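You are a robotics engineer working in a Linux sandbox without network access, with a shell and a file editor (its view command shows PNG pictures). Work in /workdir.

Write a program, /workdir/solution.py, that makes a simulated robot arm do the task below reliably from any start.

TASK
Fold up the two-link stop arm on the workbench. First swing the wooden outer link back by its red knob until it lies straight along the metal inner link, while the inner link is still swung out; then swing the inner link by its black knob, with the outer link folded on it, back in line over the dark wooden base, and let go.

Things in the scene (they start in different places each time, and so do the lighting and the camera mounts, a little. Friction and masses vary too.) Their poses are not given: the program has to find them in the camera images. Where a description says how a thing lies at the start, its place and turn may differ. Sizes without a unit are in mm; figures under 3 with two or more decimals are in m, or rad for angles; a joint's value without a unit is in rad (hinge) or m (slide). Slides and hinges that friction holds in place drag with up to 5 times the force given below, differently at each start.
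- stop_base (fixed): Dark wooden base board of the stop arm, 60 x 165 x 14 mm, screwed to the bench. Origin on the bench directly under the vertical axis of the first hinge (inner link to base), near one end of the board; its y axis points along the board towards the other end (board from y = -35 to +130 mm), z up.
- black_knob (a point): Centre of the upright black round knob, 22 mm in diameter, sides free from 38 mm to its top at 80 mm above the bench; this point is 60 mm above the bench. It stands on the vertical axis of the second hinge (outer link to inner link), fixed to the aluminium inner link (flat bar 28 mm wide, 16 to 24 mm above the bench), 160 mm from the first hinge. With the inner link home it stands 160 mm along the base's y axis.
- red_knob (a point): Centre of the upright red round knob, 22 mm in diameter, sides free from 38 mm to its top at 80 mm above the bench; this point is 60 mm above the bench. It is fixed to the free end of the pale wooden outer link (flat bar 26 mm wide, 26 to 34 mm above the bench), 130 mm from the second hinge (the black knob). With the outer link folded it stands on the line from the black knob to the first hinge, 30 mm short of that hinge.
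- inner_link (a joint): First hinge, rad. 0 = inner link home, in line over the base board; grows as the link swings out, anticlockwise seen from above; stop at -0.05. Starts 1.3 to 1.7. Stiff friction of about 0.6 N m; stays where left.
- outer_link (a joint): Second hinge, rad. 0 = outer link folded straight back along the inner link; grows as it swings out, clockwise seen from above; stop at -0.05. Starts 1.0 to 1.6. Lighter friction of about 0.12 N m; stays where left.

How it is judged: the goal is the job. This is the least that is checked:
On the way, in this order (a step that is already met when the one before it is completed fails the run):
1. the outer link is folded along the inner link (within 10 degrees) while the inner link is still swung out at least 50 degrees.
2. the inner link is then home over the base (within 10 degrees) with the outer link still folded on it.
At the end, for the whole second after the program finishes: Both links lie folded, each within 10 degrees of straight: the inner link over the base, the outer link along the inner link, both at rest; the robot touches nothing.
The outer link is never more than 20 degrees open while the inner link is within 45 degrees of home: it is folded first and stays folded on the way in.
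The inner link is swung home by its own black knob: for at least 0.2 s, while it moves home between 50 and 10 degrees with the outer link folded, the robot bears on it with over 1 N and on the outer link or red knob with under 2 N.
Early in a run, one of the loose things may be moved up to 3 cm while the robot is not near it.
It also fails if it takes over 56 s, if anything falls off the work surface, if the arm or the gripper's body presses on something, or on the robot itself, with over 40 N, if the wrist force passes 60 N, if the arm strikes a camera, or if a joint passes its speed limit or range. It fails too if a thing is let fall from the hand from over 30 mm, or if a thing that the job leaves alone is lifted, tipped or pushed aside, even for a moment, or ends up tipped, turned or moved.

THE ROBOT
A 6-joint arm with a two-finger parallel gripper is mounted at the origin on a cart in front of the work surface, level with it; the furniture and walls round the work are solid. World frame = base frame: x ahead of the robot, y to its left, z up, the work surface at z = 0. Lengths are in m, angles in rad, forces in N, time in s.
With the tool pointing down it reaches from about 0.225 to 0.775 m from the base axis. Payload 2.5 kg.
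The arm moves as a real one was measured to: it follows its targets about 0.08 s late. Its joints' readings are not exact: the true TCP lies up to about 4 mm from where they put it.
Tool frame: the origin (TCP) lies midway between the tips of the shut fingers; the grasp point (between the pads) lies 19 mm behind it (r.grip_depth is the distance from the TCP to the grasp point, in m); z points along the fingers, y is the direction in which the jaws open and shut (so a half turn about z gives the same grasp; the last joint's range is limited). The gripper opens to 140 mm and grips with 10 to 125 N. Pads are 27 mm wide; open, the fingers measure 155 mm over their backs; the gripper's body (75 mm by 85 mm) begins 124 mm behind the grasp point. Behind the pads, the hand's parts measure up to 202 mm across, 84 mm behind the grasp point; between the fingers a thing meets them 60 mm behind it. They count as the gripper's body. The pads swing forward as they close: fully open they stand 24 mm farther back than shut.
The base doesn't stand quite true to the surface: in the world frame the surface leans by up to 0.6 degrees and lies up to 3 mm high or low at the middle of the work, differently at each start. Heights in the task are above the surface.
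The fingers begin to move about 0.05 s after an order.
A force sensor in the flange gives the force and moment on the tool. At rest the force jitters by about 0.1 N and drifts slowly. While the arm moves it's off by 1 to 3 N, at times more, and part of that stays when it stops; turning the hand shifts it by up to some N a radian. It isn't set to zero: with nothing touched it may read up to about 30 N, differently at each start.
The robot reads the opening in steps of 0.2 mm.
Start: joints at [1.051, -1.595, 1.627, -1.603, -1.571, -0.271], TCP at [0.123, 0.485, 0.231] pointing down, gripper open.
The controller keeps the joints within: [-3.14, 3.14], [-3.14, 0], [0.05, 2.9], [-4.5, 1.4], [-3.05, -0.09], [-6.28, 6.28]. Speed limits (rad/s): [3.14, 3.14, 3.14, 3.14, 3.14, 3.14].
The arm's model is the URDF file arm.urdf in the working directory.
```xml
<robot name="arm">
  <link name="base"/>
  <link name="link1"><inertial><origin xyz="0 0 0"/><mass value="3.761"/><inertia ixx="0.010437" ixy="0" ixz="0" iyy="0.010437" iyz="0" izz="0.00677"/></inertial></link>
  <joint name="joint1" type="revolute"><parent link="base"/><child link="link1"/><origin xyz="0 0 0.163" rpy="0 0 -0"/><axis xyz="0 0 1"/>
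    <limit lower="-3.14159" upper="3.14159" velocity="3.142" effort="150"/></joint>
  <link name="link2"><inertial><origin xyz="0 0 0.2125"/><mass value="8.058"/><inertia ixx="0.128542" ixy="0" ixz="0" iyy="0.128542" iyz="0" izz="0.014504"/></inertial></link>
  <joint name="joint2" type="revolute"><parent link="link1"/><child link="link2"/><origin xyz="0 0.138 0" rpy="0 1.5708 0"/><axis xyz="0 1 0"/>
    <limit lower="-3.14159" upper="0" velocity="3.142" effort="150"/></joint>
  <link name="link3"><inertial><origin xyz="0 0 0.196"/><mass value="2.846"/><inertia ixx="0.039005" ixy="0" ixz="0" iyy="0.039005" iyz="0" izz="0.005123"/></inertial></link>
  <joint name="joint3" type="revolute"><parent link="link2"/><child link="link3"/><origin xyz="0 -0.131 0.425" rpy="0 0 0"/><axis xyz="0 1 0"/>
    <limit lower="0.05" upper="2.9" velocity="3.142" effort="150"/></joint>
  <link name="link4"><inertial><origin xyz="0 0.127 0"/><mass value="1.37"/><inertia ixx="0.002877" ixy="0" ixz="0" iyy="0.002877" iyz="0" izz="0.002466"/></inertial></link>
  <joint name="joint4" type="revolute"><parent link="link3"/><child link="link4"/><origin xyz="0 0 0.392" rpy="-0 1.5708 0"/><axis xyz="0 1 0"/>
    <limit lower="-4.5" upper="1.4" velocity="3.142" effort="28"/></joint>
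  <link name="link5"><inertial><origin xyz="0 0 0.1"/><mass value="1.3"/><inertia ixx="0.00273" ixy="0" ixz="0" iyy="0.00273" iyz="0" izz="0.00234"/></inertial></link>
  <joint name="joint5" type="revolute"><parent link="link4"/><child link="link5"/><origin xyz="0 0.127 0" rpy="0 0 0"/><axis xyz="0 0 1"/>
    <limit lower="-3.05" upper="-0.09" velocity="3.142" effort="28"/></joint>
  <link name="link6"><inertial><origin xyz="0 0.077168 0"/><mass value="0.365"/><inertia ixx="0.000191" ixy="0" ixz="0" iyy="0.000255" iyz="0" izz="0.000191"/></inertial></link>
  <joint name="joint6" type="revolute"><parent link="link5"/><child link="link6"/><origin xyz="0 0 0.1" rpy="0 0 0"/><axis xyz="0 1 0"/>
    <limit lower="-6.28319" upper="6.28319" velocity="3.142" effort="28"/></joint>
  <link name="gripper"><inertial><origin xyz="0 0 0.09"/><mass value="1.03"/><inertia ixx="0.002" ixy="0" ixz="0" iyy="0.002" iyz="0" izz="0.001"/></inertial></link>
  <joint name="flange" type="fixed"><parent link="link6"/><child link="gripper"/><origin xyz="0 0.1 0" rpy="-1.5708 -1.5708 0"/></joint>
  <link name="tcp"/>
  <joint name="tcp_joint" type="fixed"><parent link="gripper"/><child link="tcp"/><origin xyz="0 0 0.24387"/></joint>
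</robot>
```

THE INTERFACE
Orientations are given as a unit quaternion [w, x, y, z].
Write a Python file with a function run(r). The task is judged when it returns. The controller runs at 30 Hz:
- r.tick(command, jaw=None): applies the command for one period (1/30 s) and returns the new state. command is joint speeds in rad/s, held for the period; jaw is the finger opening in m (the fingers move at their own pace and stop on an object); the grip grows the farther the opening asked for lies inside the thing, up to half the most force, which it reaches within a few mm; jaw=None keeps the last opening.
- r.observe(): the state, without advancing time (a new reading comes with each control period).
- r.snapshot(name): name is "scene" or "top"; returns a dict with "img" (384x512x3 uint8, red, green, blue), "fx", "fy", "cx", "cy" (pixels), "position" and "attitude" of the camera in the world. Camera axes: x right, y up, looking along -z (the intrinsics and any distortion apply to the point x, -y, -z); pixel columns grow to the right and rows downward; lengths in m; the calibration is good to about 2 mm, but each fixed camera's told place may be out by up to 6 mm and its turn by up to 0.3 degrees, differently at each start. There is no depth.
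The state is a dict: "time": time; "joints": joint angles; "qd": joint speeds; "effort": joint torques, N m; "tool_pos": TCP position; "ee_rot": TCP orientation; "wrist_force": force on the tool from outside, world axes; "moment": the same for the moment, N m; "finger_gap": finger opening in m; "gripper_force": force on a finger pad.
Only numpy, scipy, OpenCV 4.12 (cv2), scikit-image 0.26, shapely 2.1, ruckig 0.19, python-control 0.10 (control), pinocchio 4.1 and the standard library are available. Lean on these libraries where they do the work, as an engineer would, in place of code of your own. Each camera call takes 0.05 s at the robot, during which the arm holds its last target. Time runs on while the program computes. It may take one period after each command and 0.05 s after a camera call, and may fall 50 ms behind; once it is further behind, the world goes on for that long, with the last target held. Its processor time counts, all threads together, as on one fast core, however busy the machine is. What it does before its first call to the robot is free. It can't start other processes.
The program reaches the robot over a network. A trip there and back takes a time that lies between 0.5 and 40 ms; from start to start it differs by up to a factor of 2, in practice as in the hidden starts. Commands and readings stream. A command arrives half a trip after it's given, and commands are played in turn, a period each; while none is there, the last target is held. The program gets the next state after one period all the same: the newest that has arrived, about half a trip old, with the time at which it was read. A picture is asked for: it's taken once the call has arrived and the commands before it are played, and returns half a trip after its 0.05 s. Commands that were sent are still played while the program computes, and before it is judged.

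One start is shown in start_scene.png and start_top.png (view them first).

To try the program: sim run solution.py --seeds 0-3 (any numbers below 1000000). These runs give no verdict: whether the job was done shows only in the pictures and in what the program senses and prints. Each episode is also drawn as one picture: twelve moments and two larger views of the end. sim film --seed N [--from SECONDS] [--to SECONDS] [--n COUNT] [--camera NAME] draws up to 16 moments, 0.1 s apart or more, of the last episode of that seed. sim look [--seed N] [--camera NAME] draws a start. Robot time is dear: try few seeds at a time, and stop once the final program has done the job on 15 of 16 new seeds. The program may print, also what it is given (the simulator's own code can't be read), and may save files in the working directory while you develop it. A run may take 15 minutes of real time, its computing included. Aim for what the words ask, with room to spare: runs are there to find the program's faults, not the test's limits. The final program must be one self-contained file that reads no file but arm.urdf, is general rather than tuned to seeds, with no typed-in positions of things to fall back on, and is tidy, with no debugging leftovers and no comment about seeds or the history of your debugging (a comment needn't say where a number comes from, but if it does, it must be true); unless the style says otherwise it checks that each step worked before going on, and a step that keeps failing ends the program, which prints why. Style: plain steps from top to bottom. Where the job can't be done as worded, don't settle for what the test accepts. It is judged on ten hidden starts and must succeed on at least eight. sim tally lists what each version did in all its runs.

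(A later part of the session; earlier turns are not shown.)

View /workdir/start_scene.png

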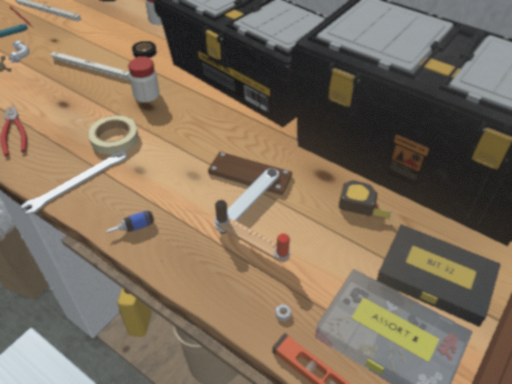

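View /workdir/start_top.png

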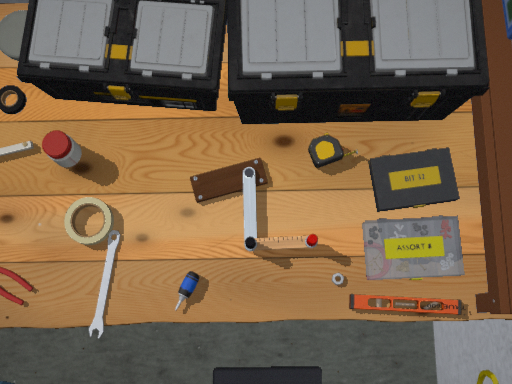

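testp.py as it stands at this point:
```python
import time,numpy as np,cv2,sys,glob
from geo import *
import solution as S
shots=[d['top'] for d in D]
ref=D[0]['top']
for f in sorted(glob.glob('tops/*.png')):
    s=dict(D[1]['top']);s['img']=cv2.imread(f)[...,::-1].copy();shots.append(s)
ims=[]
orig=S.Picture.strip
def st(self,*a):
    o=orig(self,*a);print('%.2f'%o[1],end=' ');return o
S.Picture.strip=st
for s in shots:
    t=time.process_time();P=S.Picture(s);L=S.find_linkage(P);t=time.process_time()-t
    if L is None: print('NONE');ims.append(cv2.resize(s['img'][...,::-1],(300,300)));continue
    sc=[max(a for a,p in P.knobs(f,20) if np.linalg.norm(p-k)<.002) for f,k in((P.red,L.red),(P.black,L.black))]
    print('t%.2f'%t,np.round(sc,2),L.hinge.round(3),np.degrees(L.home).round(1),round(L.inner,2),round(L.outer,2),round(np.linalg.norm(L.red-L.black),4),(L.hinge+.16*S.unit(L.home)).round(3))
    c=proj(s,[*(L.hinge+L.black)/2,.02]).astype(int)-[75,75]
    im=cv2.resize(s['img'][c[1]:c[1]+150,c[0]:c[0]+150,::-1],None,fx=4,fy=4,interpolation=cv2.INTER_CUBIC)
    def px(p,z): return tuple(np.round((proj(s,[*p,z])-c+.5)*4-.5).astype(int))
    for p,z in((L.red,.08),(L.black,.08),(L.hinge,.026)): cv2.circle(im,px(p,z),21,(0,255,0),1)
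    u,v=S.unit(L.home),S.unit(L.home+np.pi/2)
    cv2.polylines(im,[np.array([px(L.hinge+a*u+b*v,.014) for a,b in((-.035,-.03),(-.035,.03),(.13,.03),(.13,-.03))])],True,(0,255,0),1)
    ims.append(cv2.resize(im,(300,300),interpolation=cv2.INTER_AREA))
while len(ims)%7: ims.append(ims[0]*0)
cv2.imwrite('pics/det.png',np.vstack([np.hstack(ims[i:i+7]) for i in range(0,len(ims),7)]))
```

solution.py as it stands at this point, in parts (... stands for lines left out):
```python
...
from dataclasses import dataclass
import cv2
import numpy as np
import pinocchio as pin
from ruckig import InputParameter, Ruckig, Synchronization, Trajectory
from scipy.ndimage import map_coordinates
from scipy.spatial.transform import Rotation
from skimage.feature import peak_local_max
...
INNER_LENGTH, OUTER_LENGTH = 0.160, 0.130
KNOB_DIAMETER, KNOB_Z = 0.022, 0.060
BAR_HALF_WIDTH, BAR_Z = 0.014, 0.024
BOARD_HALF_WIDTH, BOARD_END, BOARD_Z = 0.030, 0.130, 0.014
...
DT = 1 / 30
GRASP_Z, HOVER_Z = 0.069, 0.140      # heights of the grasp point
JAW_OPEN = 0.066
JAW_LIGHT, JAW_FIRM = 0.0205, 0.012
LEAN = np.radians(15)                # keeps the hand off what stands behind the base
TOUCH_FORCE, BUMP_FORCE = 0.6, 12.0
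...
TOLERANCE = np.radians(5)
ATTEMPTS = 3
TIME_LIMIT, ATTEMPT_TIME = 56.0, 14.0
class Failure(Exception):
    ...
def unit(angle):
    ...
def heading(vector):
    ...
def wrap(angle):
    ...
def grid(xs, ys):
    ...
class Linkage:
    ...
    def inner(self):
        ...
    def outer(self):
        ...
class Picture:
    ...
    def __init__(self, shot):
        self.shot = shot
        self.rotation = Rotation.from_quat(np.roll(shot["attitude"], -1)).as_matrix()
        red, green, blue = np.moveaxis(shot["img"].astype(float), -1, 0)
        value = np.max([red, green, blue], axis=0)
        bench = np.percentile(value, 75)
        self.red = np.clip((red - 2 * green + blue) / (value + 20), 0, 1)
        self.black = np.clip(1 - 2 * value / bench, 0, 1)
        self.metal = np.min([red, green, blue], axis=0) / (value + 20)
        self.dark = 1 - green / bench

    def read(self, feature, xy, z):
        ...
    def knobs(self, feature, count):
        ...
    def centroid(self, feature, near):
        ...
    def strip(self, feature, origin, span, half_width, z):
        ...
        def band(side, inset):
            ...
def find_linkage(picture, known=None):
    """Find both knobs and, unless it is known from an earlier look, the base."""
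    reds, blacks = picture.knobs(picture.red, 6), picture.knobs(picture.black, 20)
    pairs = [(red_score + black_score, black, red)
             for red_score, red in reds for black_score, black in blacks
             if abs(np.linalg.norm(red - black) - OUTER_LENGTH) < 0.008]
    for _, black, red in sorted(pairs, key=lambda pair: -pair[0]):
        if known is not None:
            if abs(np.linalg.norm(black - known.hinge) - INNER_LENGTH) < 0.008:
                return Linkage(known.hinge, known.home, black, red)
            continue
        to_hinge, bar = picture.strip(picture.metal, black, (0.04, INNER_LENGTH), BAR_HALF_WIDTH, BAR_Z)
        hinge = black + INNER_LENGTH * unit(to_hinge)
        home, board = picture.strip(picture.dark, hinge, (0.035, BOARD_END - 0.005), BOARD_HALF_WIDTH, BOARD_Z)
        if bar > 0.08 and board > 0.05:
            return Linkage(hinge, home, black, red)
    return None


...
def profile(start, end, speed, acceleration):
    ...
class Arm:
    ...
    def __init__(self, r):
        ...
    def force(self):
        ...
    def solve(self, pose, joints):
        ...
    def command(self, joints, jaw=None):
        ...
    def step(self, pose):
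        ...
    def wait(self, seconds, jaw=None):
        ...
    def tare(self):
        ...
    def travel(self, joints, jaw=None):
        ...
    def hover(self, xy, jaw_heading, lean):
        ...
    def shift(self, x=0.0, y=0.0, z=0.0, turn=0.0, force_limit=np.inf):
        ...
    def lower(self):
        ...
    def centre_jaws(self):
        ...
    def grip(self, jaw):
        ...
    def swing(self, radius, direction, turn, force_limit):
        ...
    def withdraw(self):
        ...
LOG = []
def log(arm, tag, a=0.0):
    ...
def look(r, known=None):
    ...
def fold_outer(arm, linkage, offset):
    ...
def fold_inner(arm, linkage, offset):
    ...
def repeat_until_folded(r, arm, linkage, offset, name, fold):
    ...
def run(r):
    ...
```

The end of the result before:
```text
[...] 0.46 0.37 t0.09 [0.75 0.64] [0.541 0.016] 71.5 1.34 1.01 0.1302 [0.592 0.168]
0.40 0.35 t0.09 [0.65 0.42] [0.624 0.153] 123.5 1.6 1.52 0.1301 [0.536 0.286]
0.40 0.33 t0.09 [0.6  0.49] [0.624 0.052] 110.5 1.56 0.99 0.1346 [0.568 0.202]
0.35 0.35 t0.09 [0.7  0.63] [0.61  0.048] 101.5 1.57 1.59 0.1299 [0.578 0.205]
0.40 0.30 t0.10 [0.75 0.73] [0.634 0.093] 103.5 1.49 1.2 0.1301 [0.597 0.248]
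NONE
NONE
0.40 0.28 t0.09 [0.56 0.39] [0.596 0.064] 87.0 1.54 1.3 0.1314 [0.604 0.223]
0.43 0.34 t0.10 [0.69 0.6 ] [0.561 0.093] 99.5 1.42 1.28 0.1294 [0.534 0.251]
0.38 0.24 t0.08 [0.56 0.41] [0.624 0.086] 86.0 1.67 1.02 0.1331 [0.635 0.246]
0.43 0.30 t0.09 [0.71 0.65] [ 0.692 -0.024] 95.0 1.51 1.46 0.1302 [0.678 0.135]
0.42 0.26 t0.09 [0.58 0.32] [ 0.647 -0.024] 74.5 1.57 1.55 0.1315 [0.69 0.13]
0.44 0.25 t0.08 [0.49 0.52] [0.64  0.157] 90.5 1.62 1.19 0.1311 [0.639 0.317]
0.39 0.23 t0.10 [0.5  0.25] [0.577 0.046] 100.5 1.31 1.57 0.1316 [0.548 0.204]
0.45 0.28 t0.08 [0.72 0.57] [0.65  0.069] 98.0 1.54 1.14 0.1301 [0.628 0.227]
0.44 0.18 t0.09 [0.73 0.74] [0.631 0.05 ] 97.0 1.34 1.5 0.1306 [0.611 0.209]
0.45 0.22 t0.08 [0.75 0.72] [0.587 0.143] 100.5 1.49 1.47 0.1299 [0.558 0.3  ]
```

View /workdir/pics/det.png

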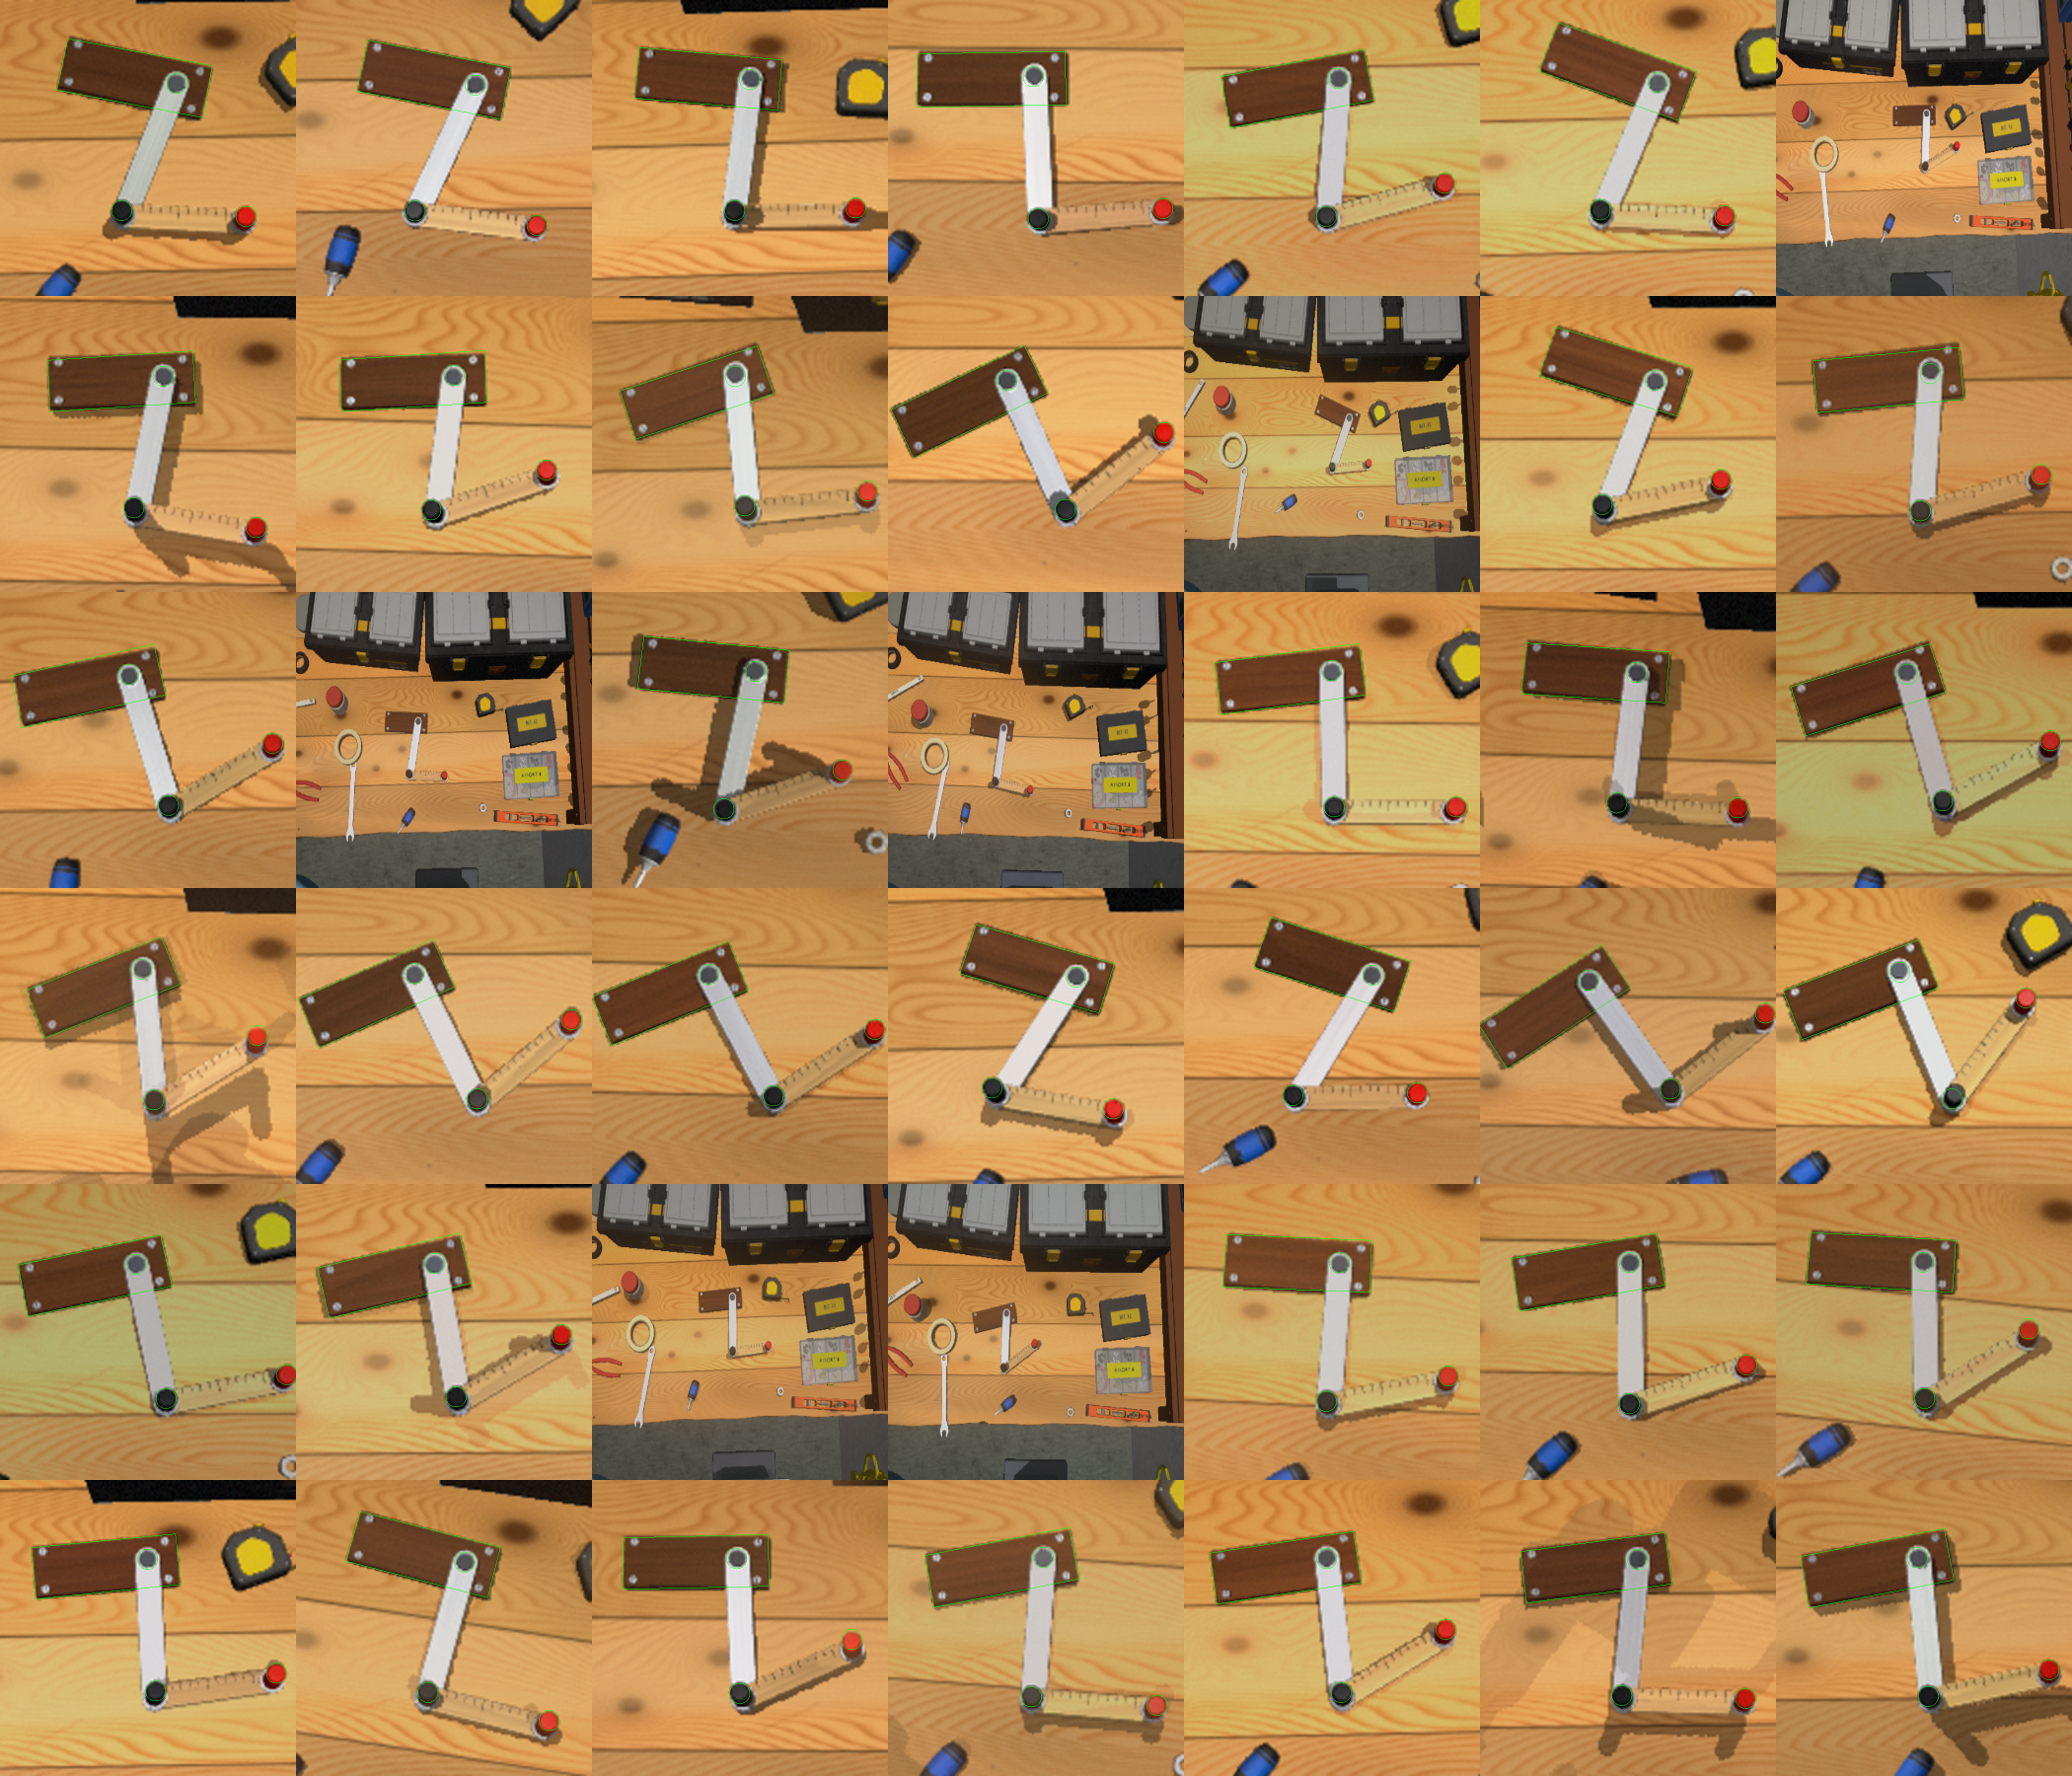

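```bash
cd /workdir; python3 - <<'E'
s=open('solution.py').read()
s=s.replace('''        red, green, blue = np.moveaxis(shot["img"].astype(float), -1, 0)
''','''        image = shot["img"].astype(float)
        haze = np.percentile(image, 2, axis=(0, 1))
        red, green, blue = np.moveaxis(np.maximum(image - haze, 0), -1, 0)
''')
s=s.replace("1 - 2 * value / bench","1 - 1.6 * value / bench").replace("picture.knobs(picture.red, 6), picture.knobs(picture.black, 20)","picture.knobs(picture.red, 10), picture.knobs(picture.black, 40)")
open('solution.py','w').write(s)
E
sed -i 's/P.knobs(f,20)/P.knobs(f,40)/' testp.py; python3 testp.py
```

View /workdir/pics/det.png

```text
0.46 0.31 t0.11 [0.78 0.8 ] [0.657 0.011] 77.5 1.4 1.24 0.1301 [0.691 0.168]
0.46 0.37 t0.10 [0.73 0.55] [ 0.592 -0.02 ] 78.0 1.34 1.27 0.1292 [0.626 0.136]
0.47 0.29 t0.14 [0.8  0.74] [ 0.68  -0.024] 83.5 1.54 1.45 0.1291 [0.698 0.135]
0.49 0.18 t0.14 [0.79 0.77] [0.573 0.126] 91.0 1.62 1.56 0.1295 [0.571 0.286]
0.43 0.36 t0.14 [0.7  0.64] [0.585 0.046] 100.0 1.31 1.23 0.1299 [0.557 0.204]
0.42 0.33 t0.11 [0.73 0.76] [ 0.633 -0.012] 68.5 1.52 1.22 0.1293 [0.692 0.137]
0.45 0.30 t0.11 [0.69 0.51] [0.668 0.003] 92.5 1.47 1.08 0.1292 [0.661 0.163]
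0.49 0.22 t0.13 [0.79 0.84] [0.658 0.057] 93.0 1.33 1.56 0.1308 [0.649 0.216]
0.44 0.28 t0.12 [0.72 0.75] [0.65  0.156] 93.0 1.4 1.14 0.1288 [0.642 0.315]
0.43 0.23 t0.11 [0.68 0.6 ] [0.718 0.121] 108.0 1.34 1.56 0.1318 [0.669 0.273]
0.46 0.45 t0.11 [0.82 0.71] [0.541 0.122] 115.5 1.54 1.34 0.1315 [0.472 0.266]
0.37 0.29 t0.11 [0.53 0.5 ] [ 0.639 -0.053] 68.5 1.51 1.06 0.1342 [0.698 0.096]
0.45 0.28 t0.10 [0.75 0.74] [0.666 0.036] 72.0 1.52 1.01 0.1291 [0.715 0.188]
0.41 0.20 t0.11 [0.65 0.54] [0.614 0.034] 94.0 1.43 1.22 0.1333 [0.603 0.193]
0.47 0.34 t0.11 [0.77 0.78] [0.6   0.122] 102.5 1.65 1.34 0.1277 [0.565 0.278]
0.44 0.24 t0.11 [0.61 0.48] [0.623 0.113] 90.0 1.38 1.42 0.1288 [0.623 0.273]
0.50 0.39 t0.10 [0.61 0.76] [0.572 0.026] 84.0 1.46 1.05 0.1312 [0.589 0.185]
0.39 0.31 t0.10 [0.64 0.47] [0.603 0.138] 82.0 1.54 1.57 0.1296 [0.625 0.296]
0.47 0.34 t0.11 [0.73 0.74] [0.634 0.023] 97.0 1.46 1.6 0.1285 [0.614 0.182]
0.48 0.26 t0.11 [0.81 0.86] [0.704 0.14 ] 85.5 1.55 1.53 0.1287 [0.717 0.299]
0.40 0.26 t0.10 [0.69 0.69] [0.684 0.114] 107.5 1.53 1.33 0.132 [0.636 0.267]
0.46 0.20 t0.11 [0.65 0.65] [0.687 0.11 ] 111.5 1.3 1.13 0.1296 [0.629 0.259]
0.43 0.47 t0.11 [0.69 0.58] [0.566 0.102] 114.0 1.61 1.34 0.1297 [0.5   0.248]
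0.43 0.38 t0.13 [0.77 0.72] [0.596 0.131] 112.0 1.66 1.47 0.1293 [0.536 0.279]
0.45 0.25 t0.14 [0.77 0.77] [0.671 0.111] 73.0 1.3 1.19 0.1313 [0.718 0.264]
0.49 0.37 t0.13 [0.79 0.79] [0.541 0.016] 72.0 1.33 1.01 0.1301 [0.591 0.168]
0.40 0.37 t0.14 [0.71 0.63] [0.624 0.153] 124.0 1.59 1.52 0.1298 [0.535 0.286]
0.45 0.36 t0.14 [0.64 0.59] [0.625 0.052] 111.0 1.56 1.0 0.1324 [0.567 0.201]
0.36 0.36 t0.14 [0.74 0.71] [0.61  0.048] 101.5 1.57 1.59 0.1297 [0.578 0.205]
0.43 0.31 t0.13 [0.79 0.83] [0.634 0.093] 103.5 1.49 1.2 0.1301 [0.597 0.248]
0.40 0.28 t0.13 [0.59 0.56] [0.666 0.043] 93.5 1.51 1.46 0.1325 [0.656 0.202]
0.35 0.30 t0.10 [0.61 0.55] [0.621 0.129] 101.0 1.35 1.01 0.1296 [0.591 0.286]
0.41 0.31 t0.11 [0.63 0.63] [0.596 0.064] 87.0 1.54 1.3 0.1312 [0.604 0.223]
0.44 0.35 t0.12 [0.72 0.7 ] [0.561 0.093] 99.5 1.42 1.28 0.1293 [0.534 0.25 ]
0.38 0.28 t0.11 [0.64 0.68] [0.624 0.086] 86.0 1.67 1.02 0.1328 [0.635 0.246]
0.46 0.31 t0.10 [0.75 0.77] [ 0.692 -0.023] 95.0 1.52 1.47 0.13 [0.678 0.136]
0.45 0.29 t0.12 [0.63 0.55] [ 0.647 -0.025] 74.5 1.57 1.55 0.1307 [0.69  0.129]
0.45 0.27 t0.10 [0.57 0.74] [0.641 0.157] 91.0 1.61 1.2 0.1307 [0.638 0.317]
0.39 0.27 t0.11 [0.61 0.57] [0.577 0.046] 100.5 1.31 1.57 0.1309 [0.548 0.203]
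0.46 0.30 t0.10 [0.75 0.7 ] [0.65  0.069] 98.0 1.54 1.14 0.13 [0.628 0.227]
0.46 0.19 t0.12 [0.79 0.87] [0.631 0.05 ] 97.0 1.34 1.5 0.1304 [0.611 0.208]
0.48 0.24 t0.11 [0.81 0.83] [0.587 0.143] 100.5 1.49 1.47 0.1297 [0.557 0.3  ]
```

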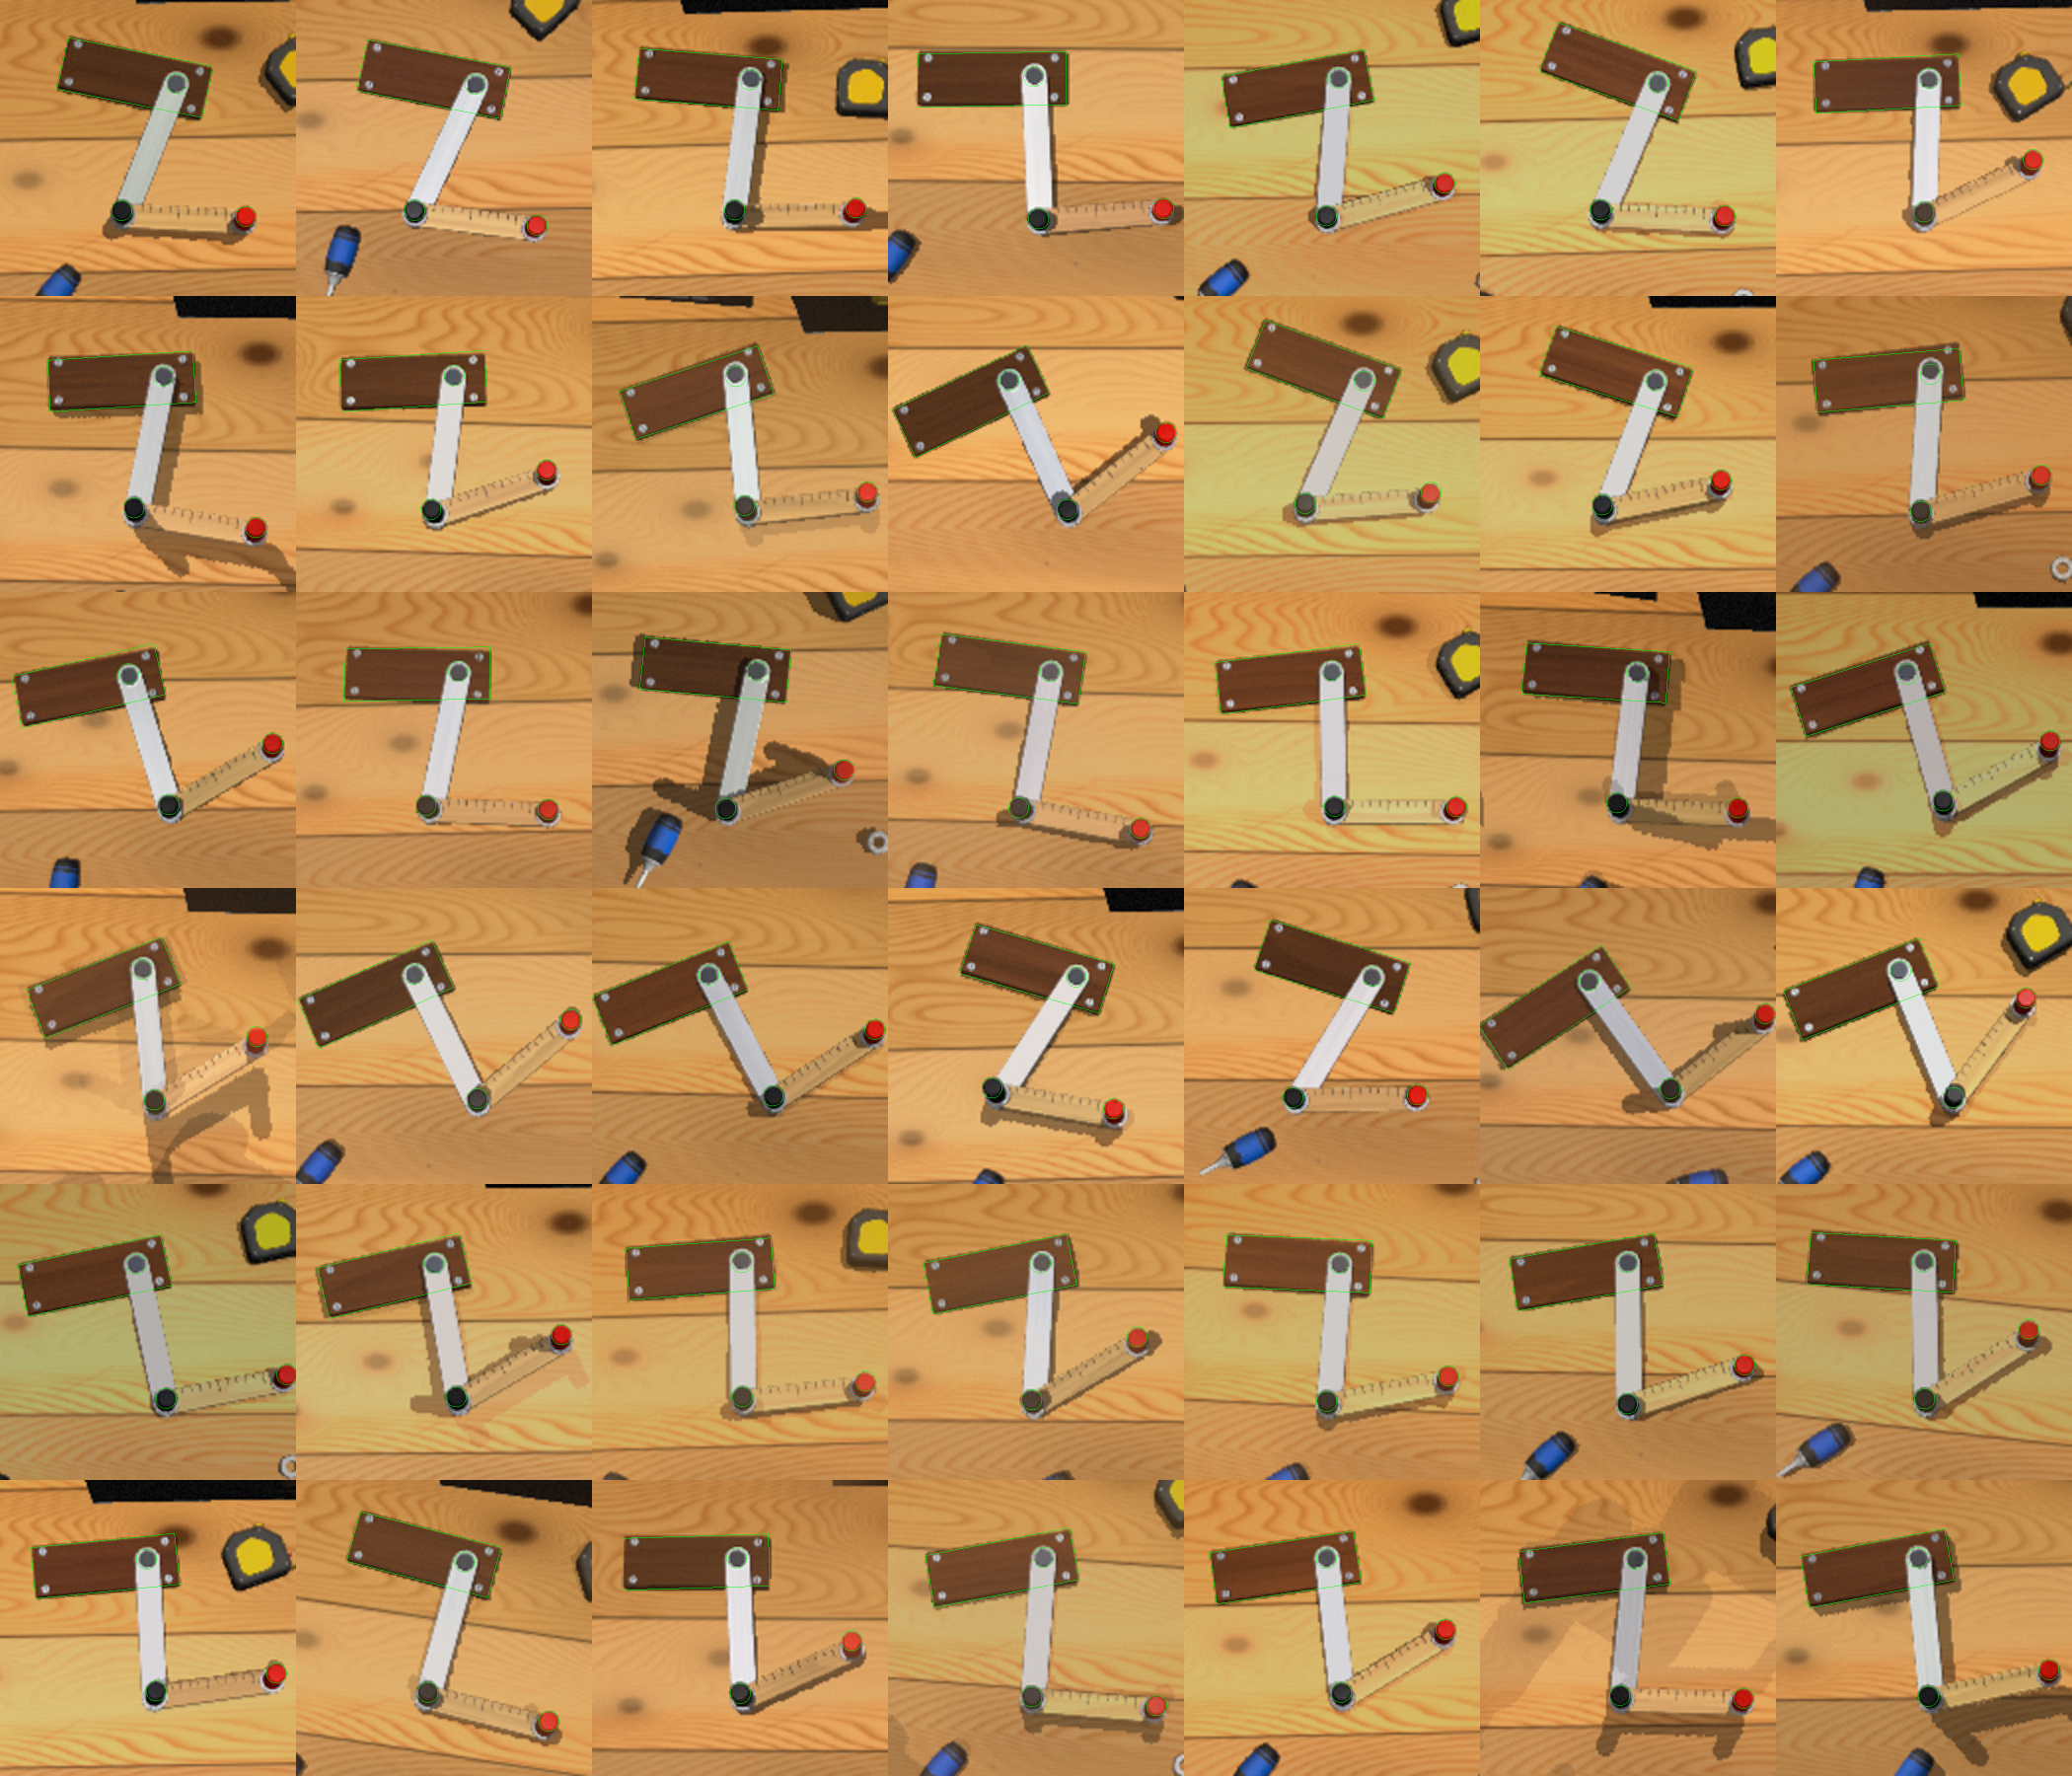

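```bash
cd /workdir; sim run solution.py --seeds 2
```

```text
seed 2: ran (30.87 s, 0.07 s of it while the program computed)
  peaks (forces smoothed over 0.04 s; joint_speed as a share of its limit): {'wrist_N': 14.96, 'joint_speed': 0.63}
  printed:
    0.1 s: inner link 88.5 degrees, outer link 82.8 degrees Linkage(hinge=array([ 0.67954793, -0.02409543]), home=np.float64(1.457349925415265), black=array([ 0.52110504, -0.00182773]), red=array([ 0.51926087, -0.13087609]))
    touch 4.8333 0.02418 -1.1689651059671935 0.4919620044529438 [0.  1.1]
    touch 7.9 0.031824 -1.5907079764499785 0.514215846760635 [-4.9  0.1]
    grip 8.8333 0.02106 15.25291571568232 [-0.  -0.1  1.6]
    swung 12.8333 [-0.0008  0.0004] [-3.5  0.7 11.1]
    17.0 s: inner link 88.5 degrees, outer link -0.4 degrees Linkage(hinge=array([ 0.67954793, -0.02409543]), home=np.float64(1.457349925415265), black=array([ 0.52108805, -0.00181551]), red=array([ 0.65137765, -0.01924663]))
    touch 21.8333 0.02262 -1.777708884853144 1.1050746403634548 [-0.3  0. ]
    grip 22.5333 0.018564 62.956136654829606 [-4.2 -1.   7. ]
    swung 26.7333 [-0.0004 -0.0008] [-8.5 -3.3 12.8]
    29.6 s: inner link -1.0 degrees, outer link -1.2 degrees Linkage(hinge=array([ 0.67954793, -0.02409543]), home=np.float64(1.457349925415265), black=array([0.70017321, 0.13310357]), red=array([0.68606572, 0.00446892]))
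    Done: both links are folded.
    data/log_1799213748595.pkl
seed 2 drawn, picture: /workdir/pics/film_7_2.png
1 run
```

View /workdir/pics/film_7_2.png

```bash
cd /workdir; cat > showlog.py <<'E'
import pickle,sys,numpy as np
L=pickle.load(open(sys.argv[1],'rb'))
k=0
for l in L:
    if l[0]=='shot':continue
    tag,t,a,gap,gf=l[:5];F=np.array(l[5:8]);u=np.array([np.cos(a),np.sin(a)]);k+=1
    if tag=='swing':
        if k%5==0: print(tag,'%.2f a%.0f gap%.1f gf%.1f  Fr %.1f Ft %.1f Fz %.1f z%.4f'%(t,np.degrees(a),gap*1e3,gf,F[:2]@u,F[:2]@[-u[1],u[0]],F[2],l[10]))
    elif k%3==0: print(tag,'%.2f gap%.1f gf%.1f'%(t,gap*1e3,gf),F.round(2))
E
python3 showlog.py data/log_1799213748595.pkl; sim film --seed 2 --from 22 --to 28 --n 6
```

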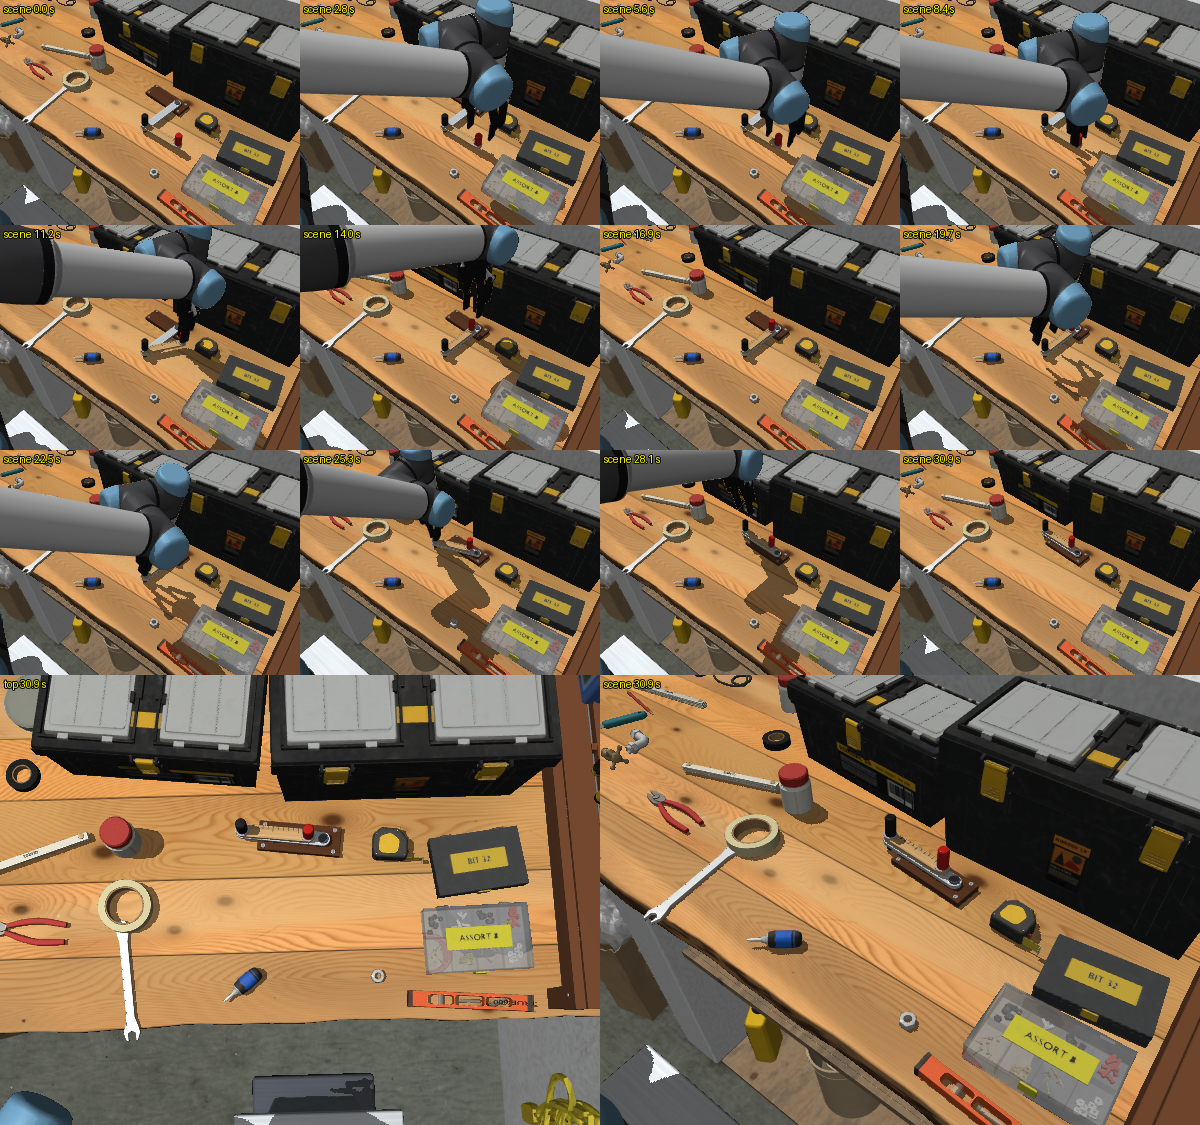

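```text
touch 3.63 gap63.6 gf0.0 [-0.03  0.27  0.04]
touch 3.73 gap55.7 gf0.0 [-0.12 -0.08  0.25]
touch 3.83 gap49.3 gf0.0 [-0.16  0.04  0.07]
touch 3.93 gap46.8 gf0.0 [-0.14 -0.02 -0.02]
touch 4.03 gap44.3 gf0.0 [-0.23  0.05  0.1 ]
touch 4.13 gap41.8 gf0.0 [-0.13  0.16  0.23]
touch 4.23 gap39.3 gf0.0 [-0.48 -0.12  0.34]
touch 4.33 gap36.8 gf0.0 [ 0.01 -0.04  0.28]
touch 4.43 gap34.3 gf0.0 [-0.05 -0.03  0.16]
touch 4.53 gap31.7 gf0.0 [-0.07  0.16  0.26]
touch 4.63 gap29.2 gf0.0 [-0.02  0.03  0.01]
touch 4.73 gap26.7 gf0.0 [0.02 0.17 0.43]
touch 4.83 gap24.2 gf0.5 [0.22 1.17 0.57]
touch 7.00 gap63.6 gf0.0 [ 0.04  0.17 -0.12]
touch 7.10 gap55.7 gf0.0 [-0.22  0.02 -0.12]
touch 7.20 gap49.3 gf0.0 [ 0.03 -0.26  0.13]
touch 7.30 gap46.8 gf0.0 [ 0.05  0.07 -0.07]
touch 7.40 gap44.3 gf0.0 [-0.2  -0.11  0.16]
touch 7.50 gap41.8 gf0.0 [-0.13 -0.11  0.16]
touch 7.60 gap39.3 gf0.0 [-0.21  0.18  0.04]
touch 7.70 gap36.8 gf0.0 [ 0.02  0.37 -0.04]
touch 7.80 gap34.3 gf0.0 [-0.1  -0.04  0.06]
touch 7.90 gap31.8 gf0.5 [-1.59 -0.05  0.66]
grip 8.43 gap31.8 gf0.0 [ 0.33 -0.   -0.07]
grip 8.53 gap21.1 gf15.2 [-0.43  0.38  1.69]
grip 8.63 gap21.1 gf15.3 [-0.22 -0.    1.42]
grip 8.73 gap21.1 gf15.3 [-0.05  0.08  1.06]
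grip 8.83 gap21.1 gf15.3 [-0.01 -0.08  1.57]
swing 8.87 a-91 gap21.1 gf15.3  Fr -0.2 Ft 0.1 Fz 1.6 z0.0503
swing 9.03 a-90 gap21.1 gf15.3  Fr -0.4 Ft -1.0 Fz 1.4 z0.0503
swing 9.20 a-89 gap21.1 gf15.3  Fr -0.8 Ft -1.0 Fz 1.2 z0.0503
swing 9.37 a-87 gap21.1 gf15.3  Fr -1.4 Ft -1.5 Fz 1.8 z0.0503
swing 9.53 a-83 gap21.1 gf15.3  Fr -0.6 Ft -1.5 Fz 1.6 z0.0503
swing 9.70 a-79 gap21.1 gf15.3  Fr -0.7 Ft -1.1 Fz 2.1 z0.0503
swing 9.87 a-74 gap21.1 gf15.4  Fr -1.8 Ft -1.4 Fz 2.2 z0.0503
swing 10.03 a-69 gap21.1 gf15.4  Fr -2.8 Ft -1.3 Fz 3.8 z0.0504
swing 10.20 a-64 gap21.1 gf15.5  Fr -2.2 Ft -1.8 Fz 3.9 z0.0504
swing 10.37 a-60 gap21.1 gf15.6  Fr -2.6 Ft -1.6 Fz 4.6 z0.0505
swing 10.53 a-55 gap21.1 gf15.6  Fr -3.6 Ft -0.9 Fz 4.9 z0.0506
swing 10.70 a-50 gap21.1 gf15.8  Fr -4.2 Ft 0.3 Fz 6.4 z0.0506
swing 10.87 a-45 gap21.1 gf15.8  Fr -4.0 Ft -1.1 Fz 7.0 z0.0507
swing 11.03 a-40 gap21.1 gf15.9  Fr -4.3 Ft -0.8 Fz 7.7 z0.0508
swing 11.20 a-36 gap21.1 gf16.0  Fr -4.4 Ft -0.2 Fz 8.9 z0.0508
swing 11.37 a-31 gap21.1 gf16.0  Fr -4.1 Ft -1.1 Fz 8.5 z0.0509
swing 11.53 a-26 gap21.1 gf16.1  Fr -4.2 Ft -0.2 Fz 9.1 z0.0510
swing 11.70 a-21 gap21.1 gf16.1  Fr -4.5 Ft 0.0 Fz 9.8 z0.0510
swing 11.87 a-17 gap21.1 gf16.2  Fr -3.8 Ft -0.3 Fz 10.5 z0.0511
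swing 12.03 a-13 gap21.1 gf16.2  Fr -4.0 Ft -0.0 Fz 10.8 z0.0512
swing 12.20 a-10 gap21.1 gf16.3  Fr -4.0 Ft -0.2 Fz 11.2 z0.0512
swing 12.37 a-9 gap21.1 gf16.3  Fr -4.2 Ft 0.7 Fz 11.1 z0.0512
swing 12.53 a-8 gap21.1 gf16.3  Fr -3.7 Ft 0.1 Fz 10.8 z0.0513
touch 20.57 gap63.6 gf0.0 [ 0.05 -0.24 -0.36]
touch 20.67 gap55.7 gf0.0 [ 0.05 -0.28 -0.15]
touch 20.77 gap49.3 gf0.0 [ 0.28 -0.11 -0.12]
touch 20.87 gap46.8 gf0.0 [ 0.1  -0.33 -0.03]
touch 20.97 gap44.3 gf0.0 [ 0.12 -0.36  0.08]
touch 21.07 gap41.8 gf0.0 [ 0.   -0.12  0.08]
touch 21.17 gap39.3 gf0.0 [ 0.06 -0.25  0.2 ]
touch 21.27 gap36.8 gf0.0 [ 0.03 -0.33 -0.03]
touch 21.37 gap34.3 gf0.0 [-0.16 -0.14 -0.29]
touch 21.47 gap31.7 gf0.0 [-0.05 -0.04 -0.16]
touch 21.57 gap29.2 gf0.0 [ 0.15 -0.05 -0.1 ]
touch 21.67 gap26.7 gf0.0 [-0.26  0.02  0.37]
touch 21.77 gap24.2 gf0.0 [ 0.17 -0.14 -0.07]
grip 22.07 gap28.5 gf0.0 [ 0.53 -0.63  0.  ]
grip 22.17 gap18.6 gf63.2 [-7.16 -1.13 11.43]
grip 22.27 gap18.6 gf63.0 [-4.16 -0.69  7.11]
grip 22.37 gap18.6 gf63.0 [-4.2  -0.76  7.19]
grip 22.47 gap18.6 gf63.0 [-3.96 -0.75  6.86]
swing 22.57 a172 gap18.6 gf63.0  Fr 4.0 Ft 1.4 Fz 7.1 z0.0511
swing 22.73 a172 gap18.6 gf63.0  Fr 4.2 Ft 2.8 Fz 7.7 z0.0511
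swing 22.90 a170 gap18.6 gf63.1  Fr 4.4 Ft 6.1 Fz 8.1 z0.0511
swing 23.07 a168 gap18.6 gf63.2  Fr 4.2 Ft 6.1 Fz 7.8 z0.0511
swing 23.23 a164 gap18.6 gf63.2  Fr 3.4 Ft 6.2 Fz 8.8 z0.0511
swing 23.40 a160 gap18.6 gf63.3  Fr 4.5 Ft 6.0 Fz 9.8 z0.0511
swing 23.57 a155 gap18.6 gf63.4  Fr 3.3 Ft 7.0 Fz 10.6 z0.0512
swing 23.73 a150 gap18.6 gf63.5  Fr 2.9 Ft 6.5 Fz 11.9 z0.0513
swing 23.90 a145 gap18.6 gf63.5  Fr 3.8 Ft 7.4 Fz 12.4 z0.0514
swing 24.07 a141 gap18.6 gf63.6  Fr 2.3 Ft 7.6 Fz 11.6 z0.0515
swing 24.23 a136 gap18.6 gf63.6  Fr 1.9 Ft 7.5 Fz 12.9 z0.0515
swing 24.40 a131 gap18.6 gf63.6  Fr 0.9 Ft 8.0 Fz 11.7 z0.0515
swing 24.57 a126 gap18.6 gf63.6  Fr -0.3 Ft 7.9 Fz 12.0 z0.0516
swing 24.73 a122 gap18.6 gf63.6  Fr -1.3 Ft 8.2 Fz 11.0 z0.0517
swing 24.90 a117 gap18.6 gf63.6  Fr -1.1 Ft 7.4 Fz 11.9 z0.0517
swing 25.07 a112 gap18.6 gf63.6  Fr -2.2 Ft 8.7 Fz 11.7 z0.0518
swing 25.23 a107 gap18.6 gf63.6  Fr -3.6 Ft 7.4 Fz 12.1 z0.0518
swing 25.40 a102 gap18.6 gf63.6  Fr -3.8 Ft 7.7 Fz 11.8 z0.0519
swing 25.57 a98 gap18.6 gf63.6  Fr -4.5 Ft 8.1 Fz 12.7 z0.0519
swing 25.73 a93 gap18.6 gf63.6  Fr -4.6 Ft 8.3 Fz 13.0 z0.0520
swing 25.90 a89 gap18.6 gf63.7  Fr -5.6 Ft 7.7 Fz 12.0 z0.0520
swing 26.07 a86 gap18.6 gf63.7  Fr -5.0 Ft 8.2 Fz 12.7 z0.0521
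swing 26.23 a84 gap18.6 gf63.7  Fr -4.9 Ft 8.2 Fz 13.0 z0.0522
swing 26.40 a84 gap18.6 gf63.7  Fr -4.1 Ft 8.4 Fz 12.8 z0.0522
picture: /workdir/pics/part_0_2.png
```

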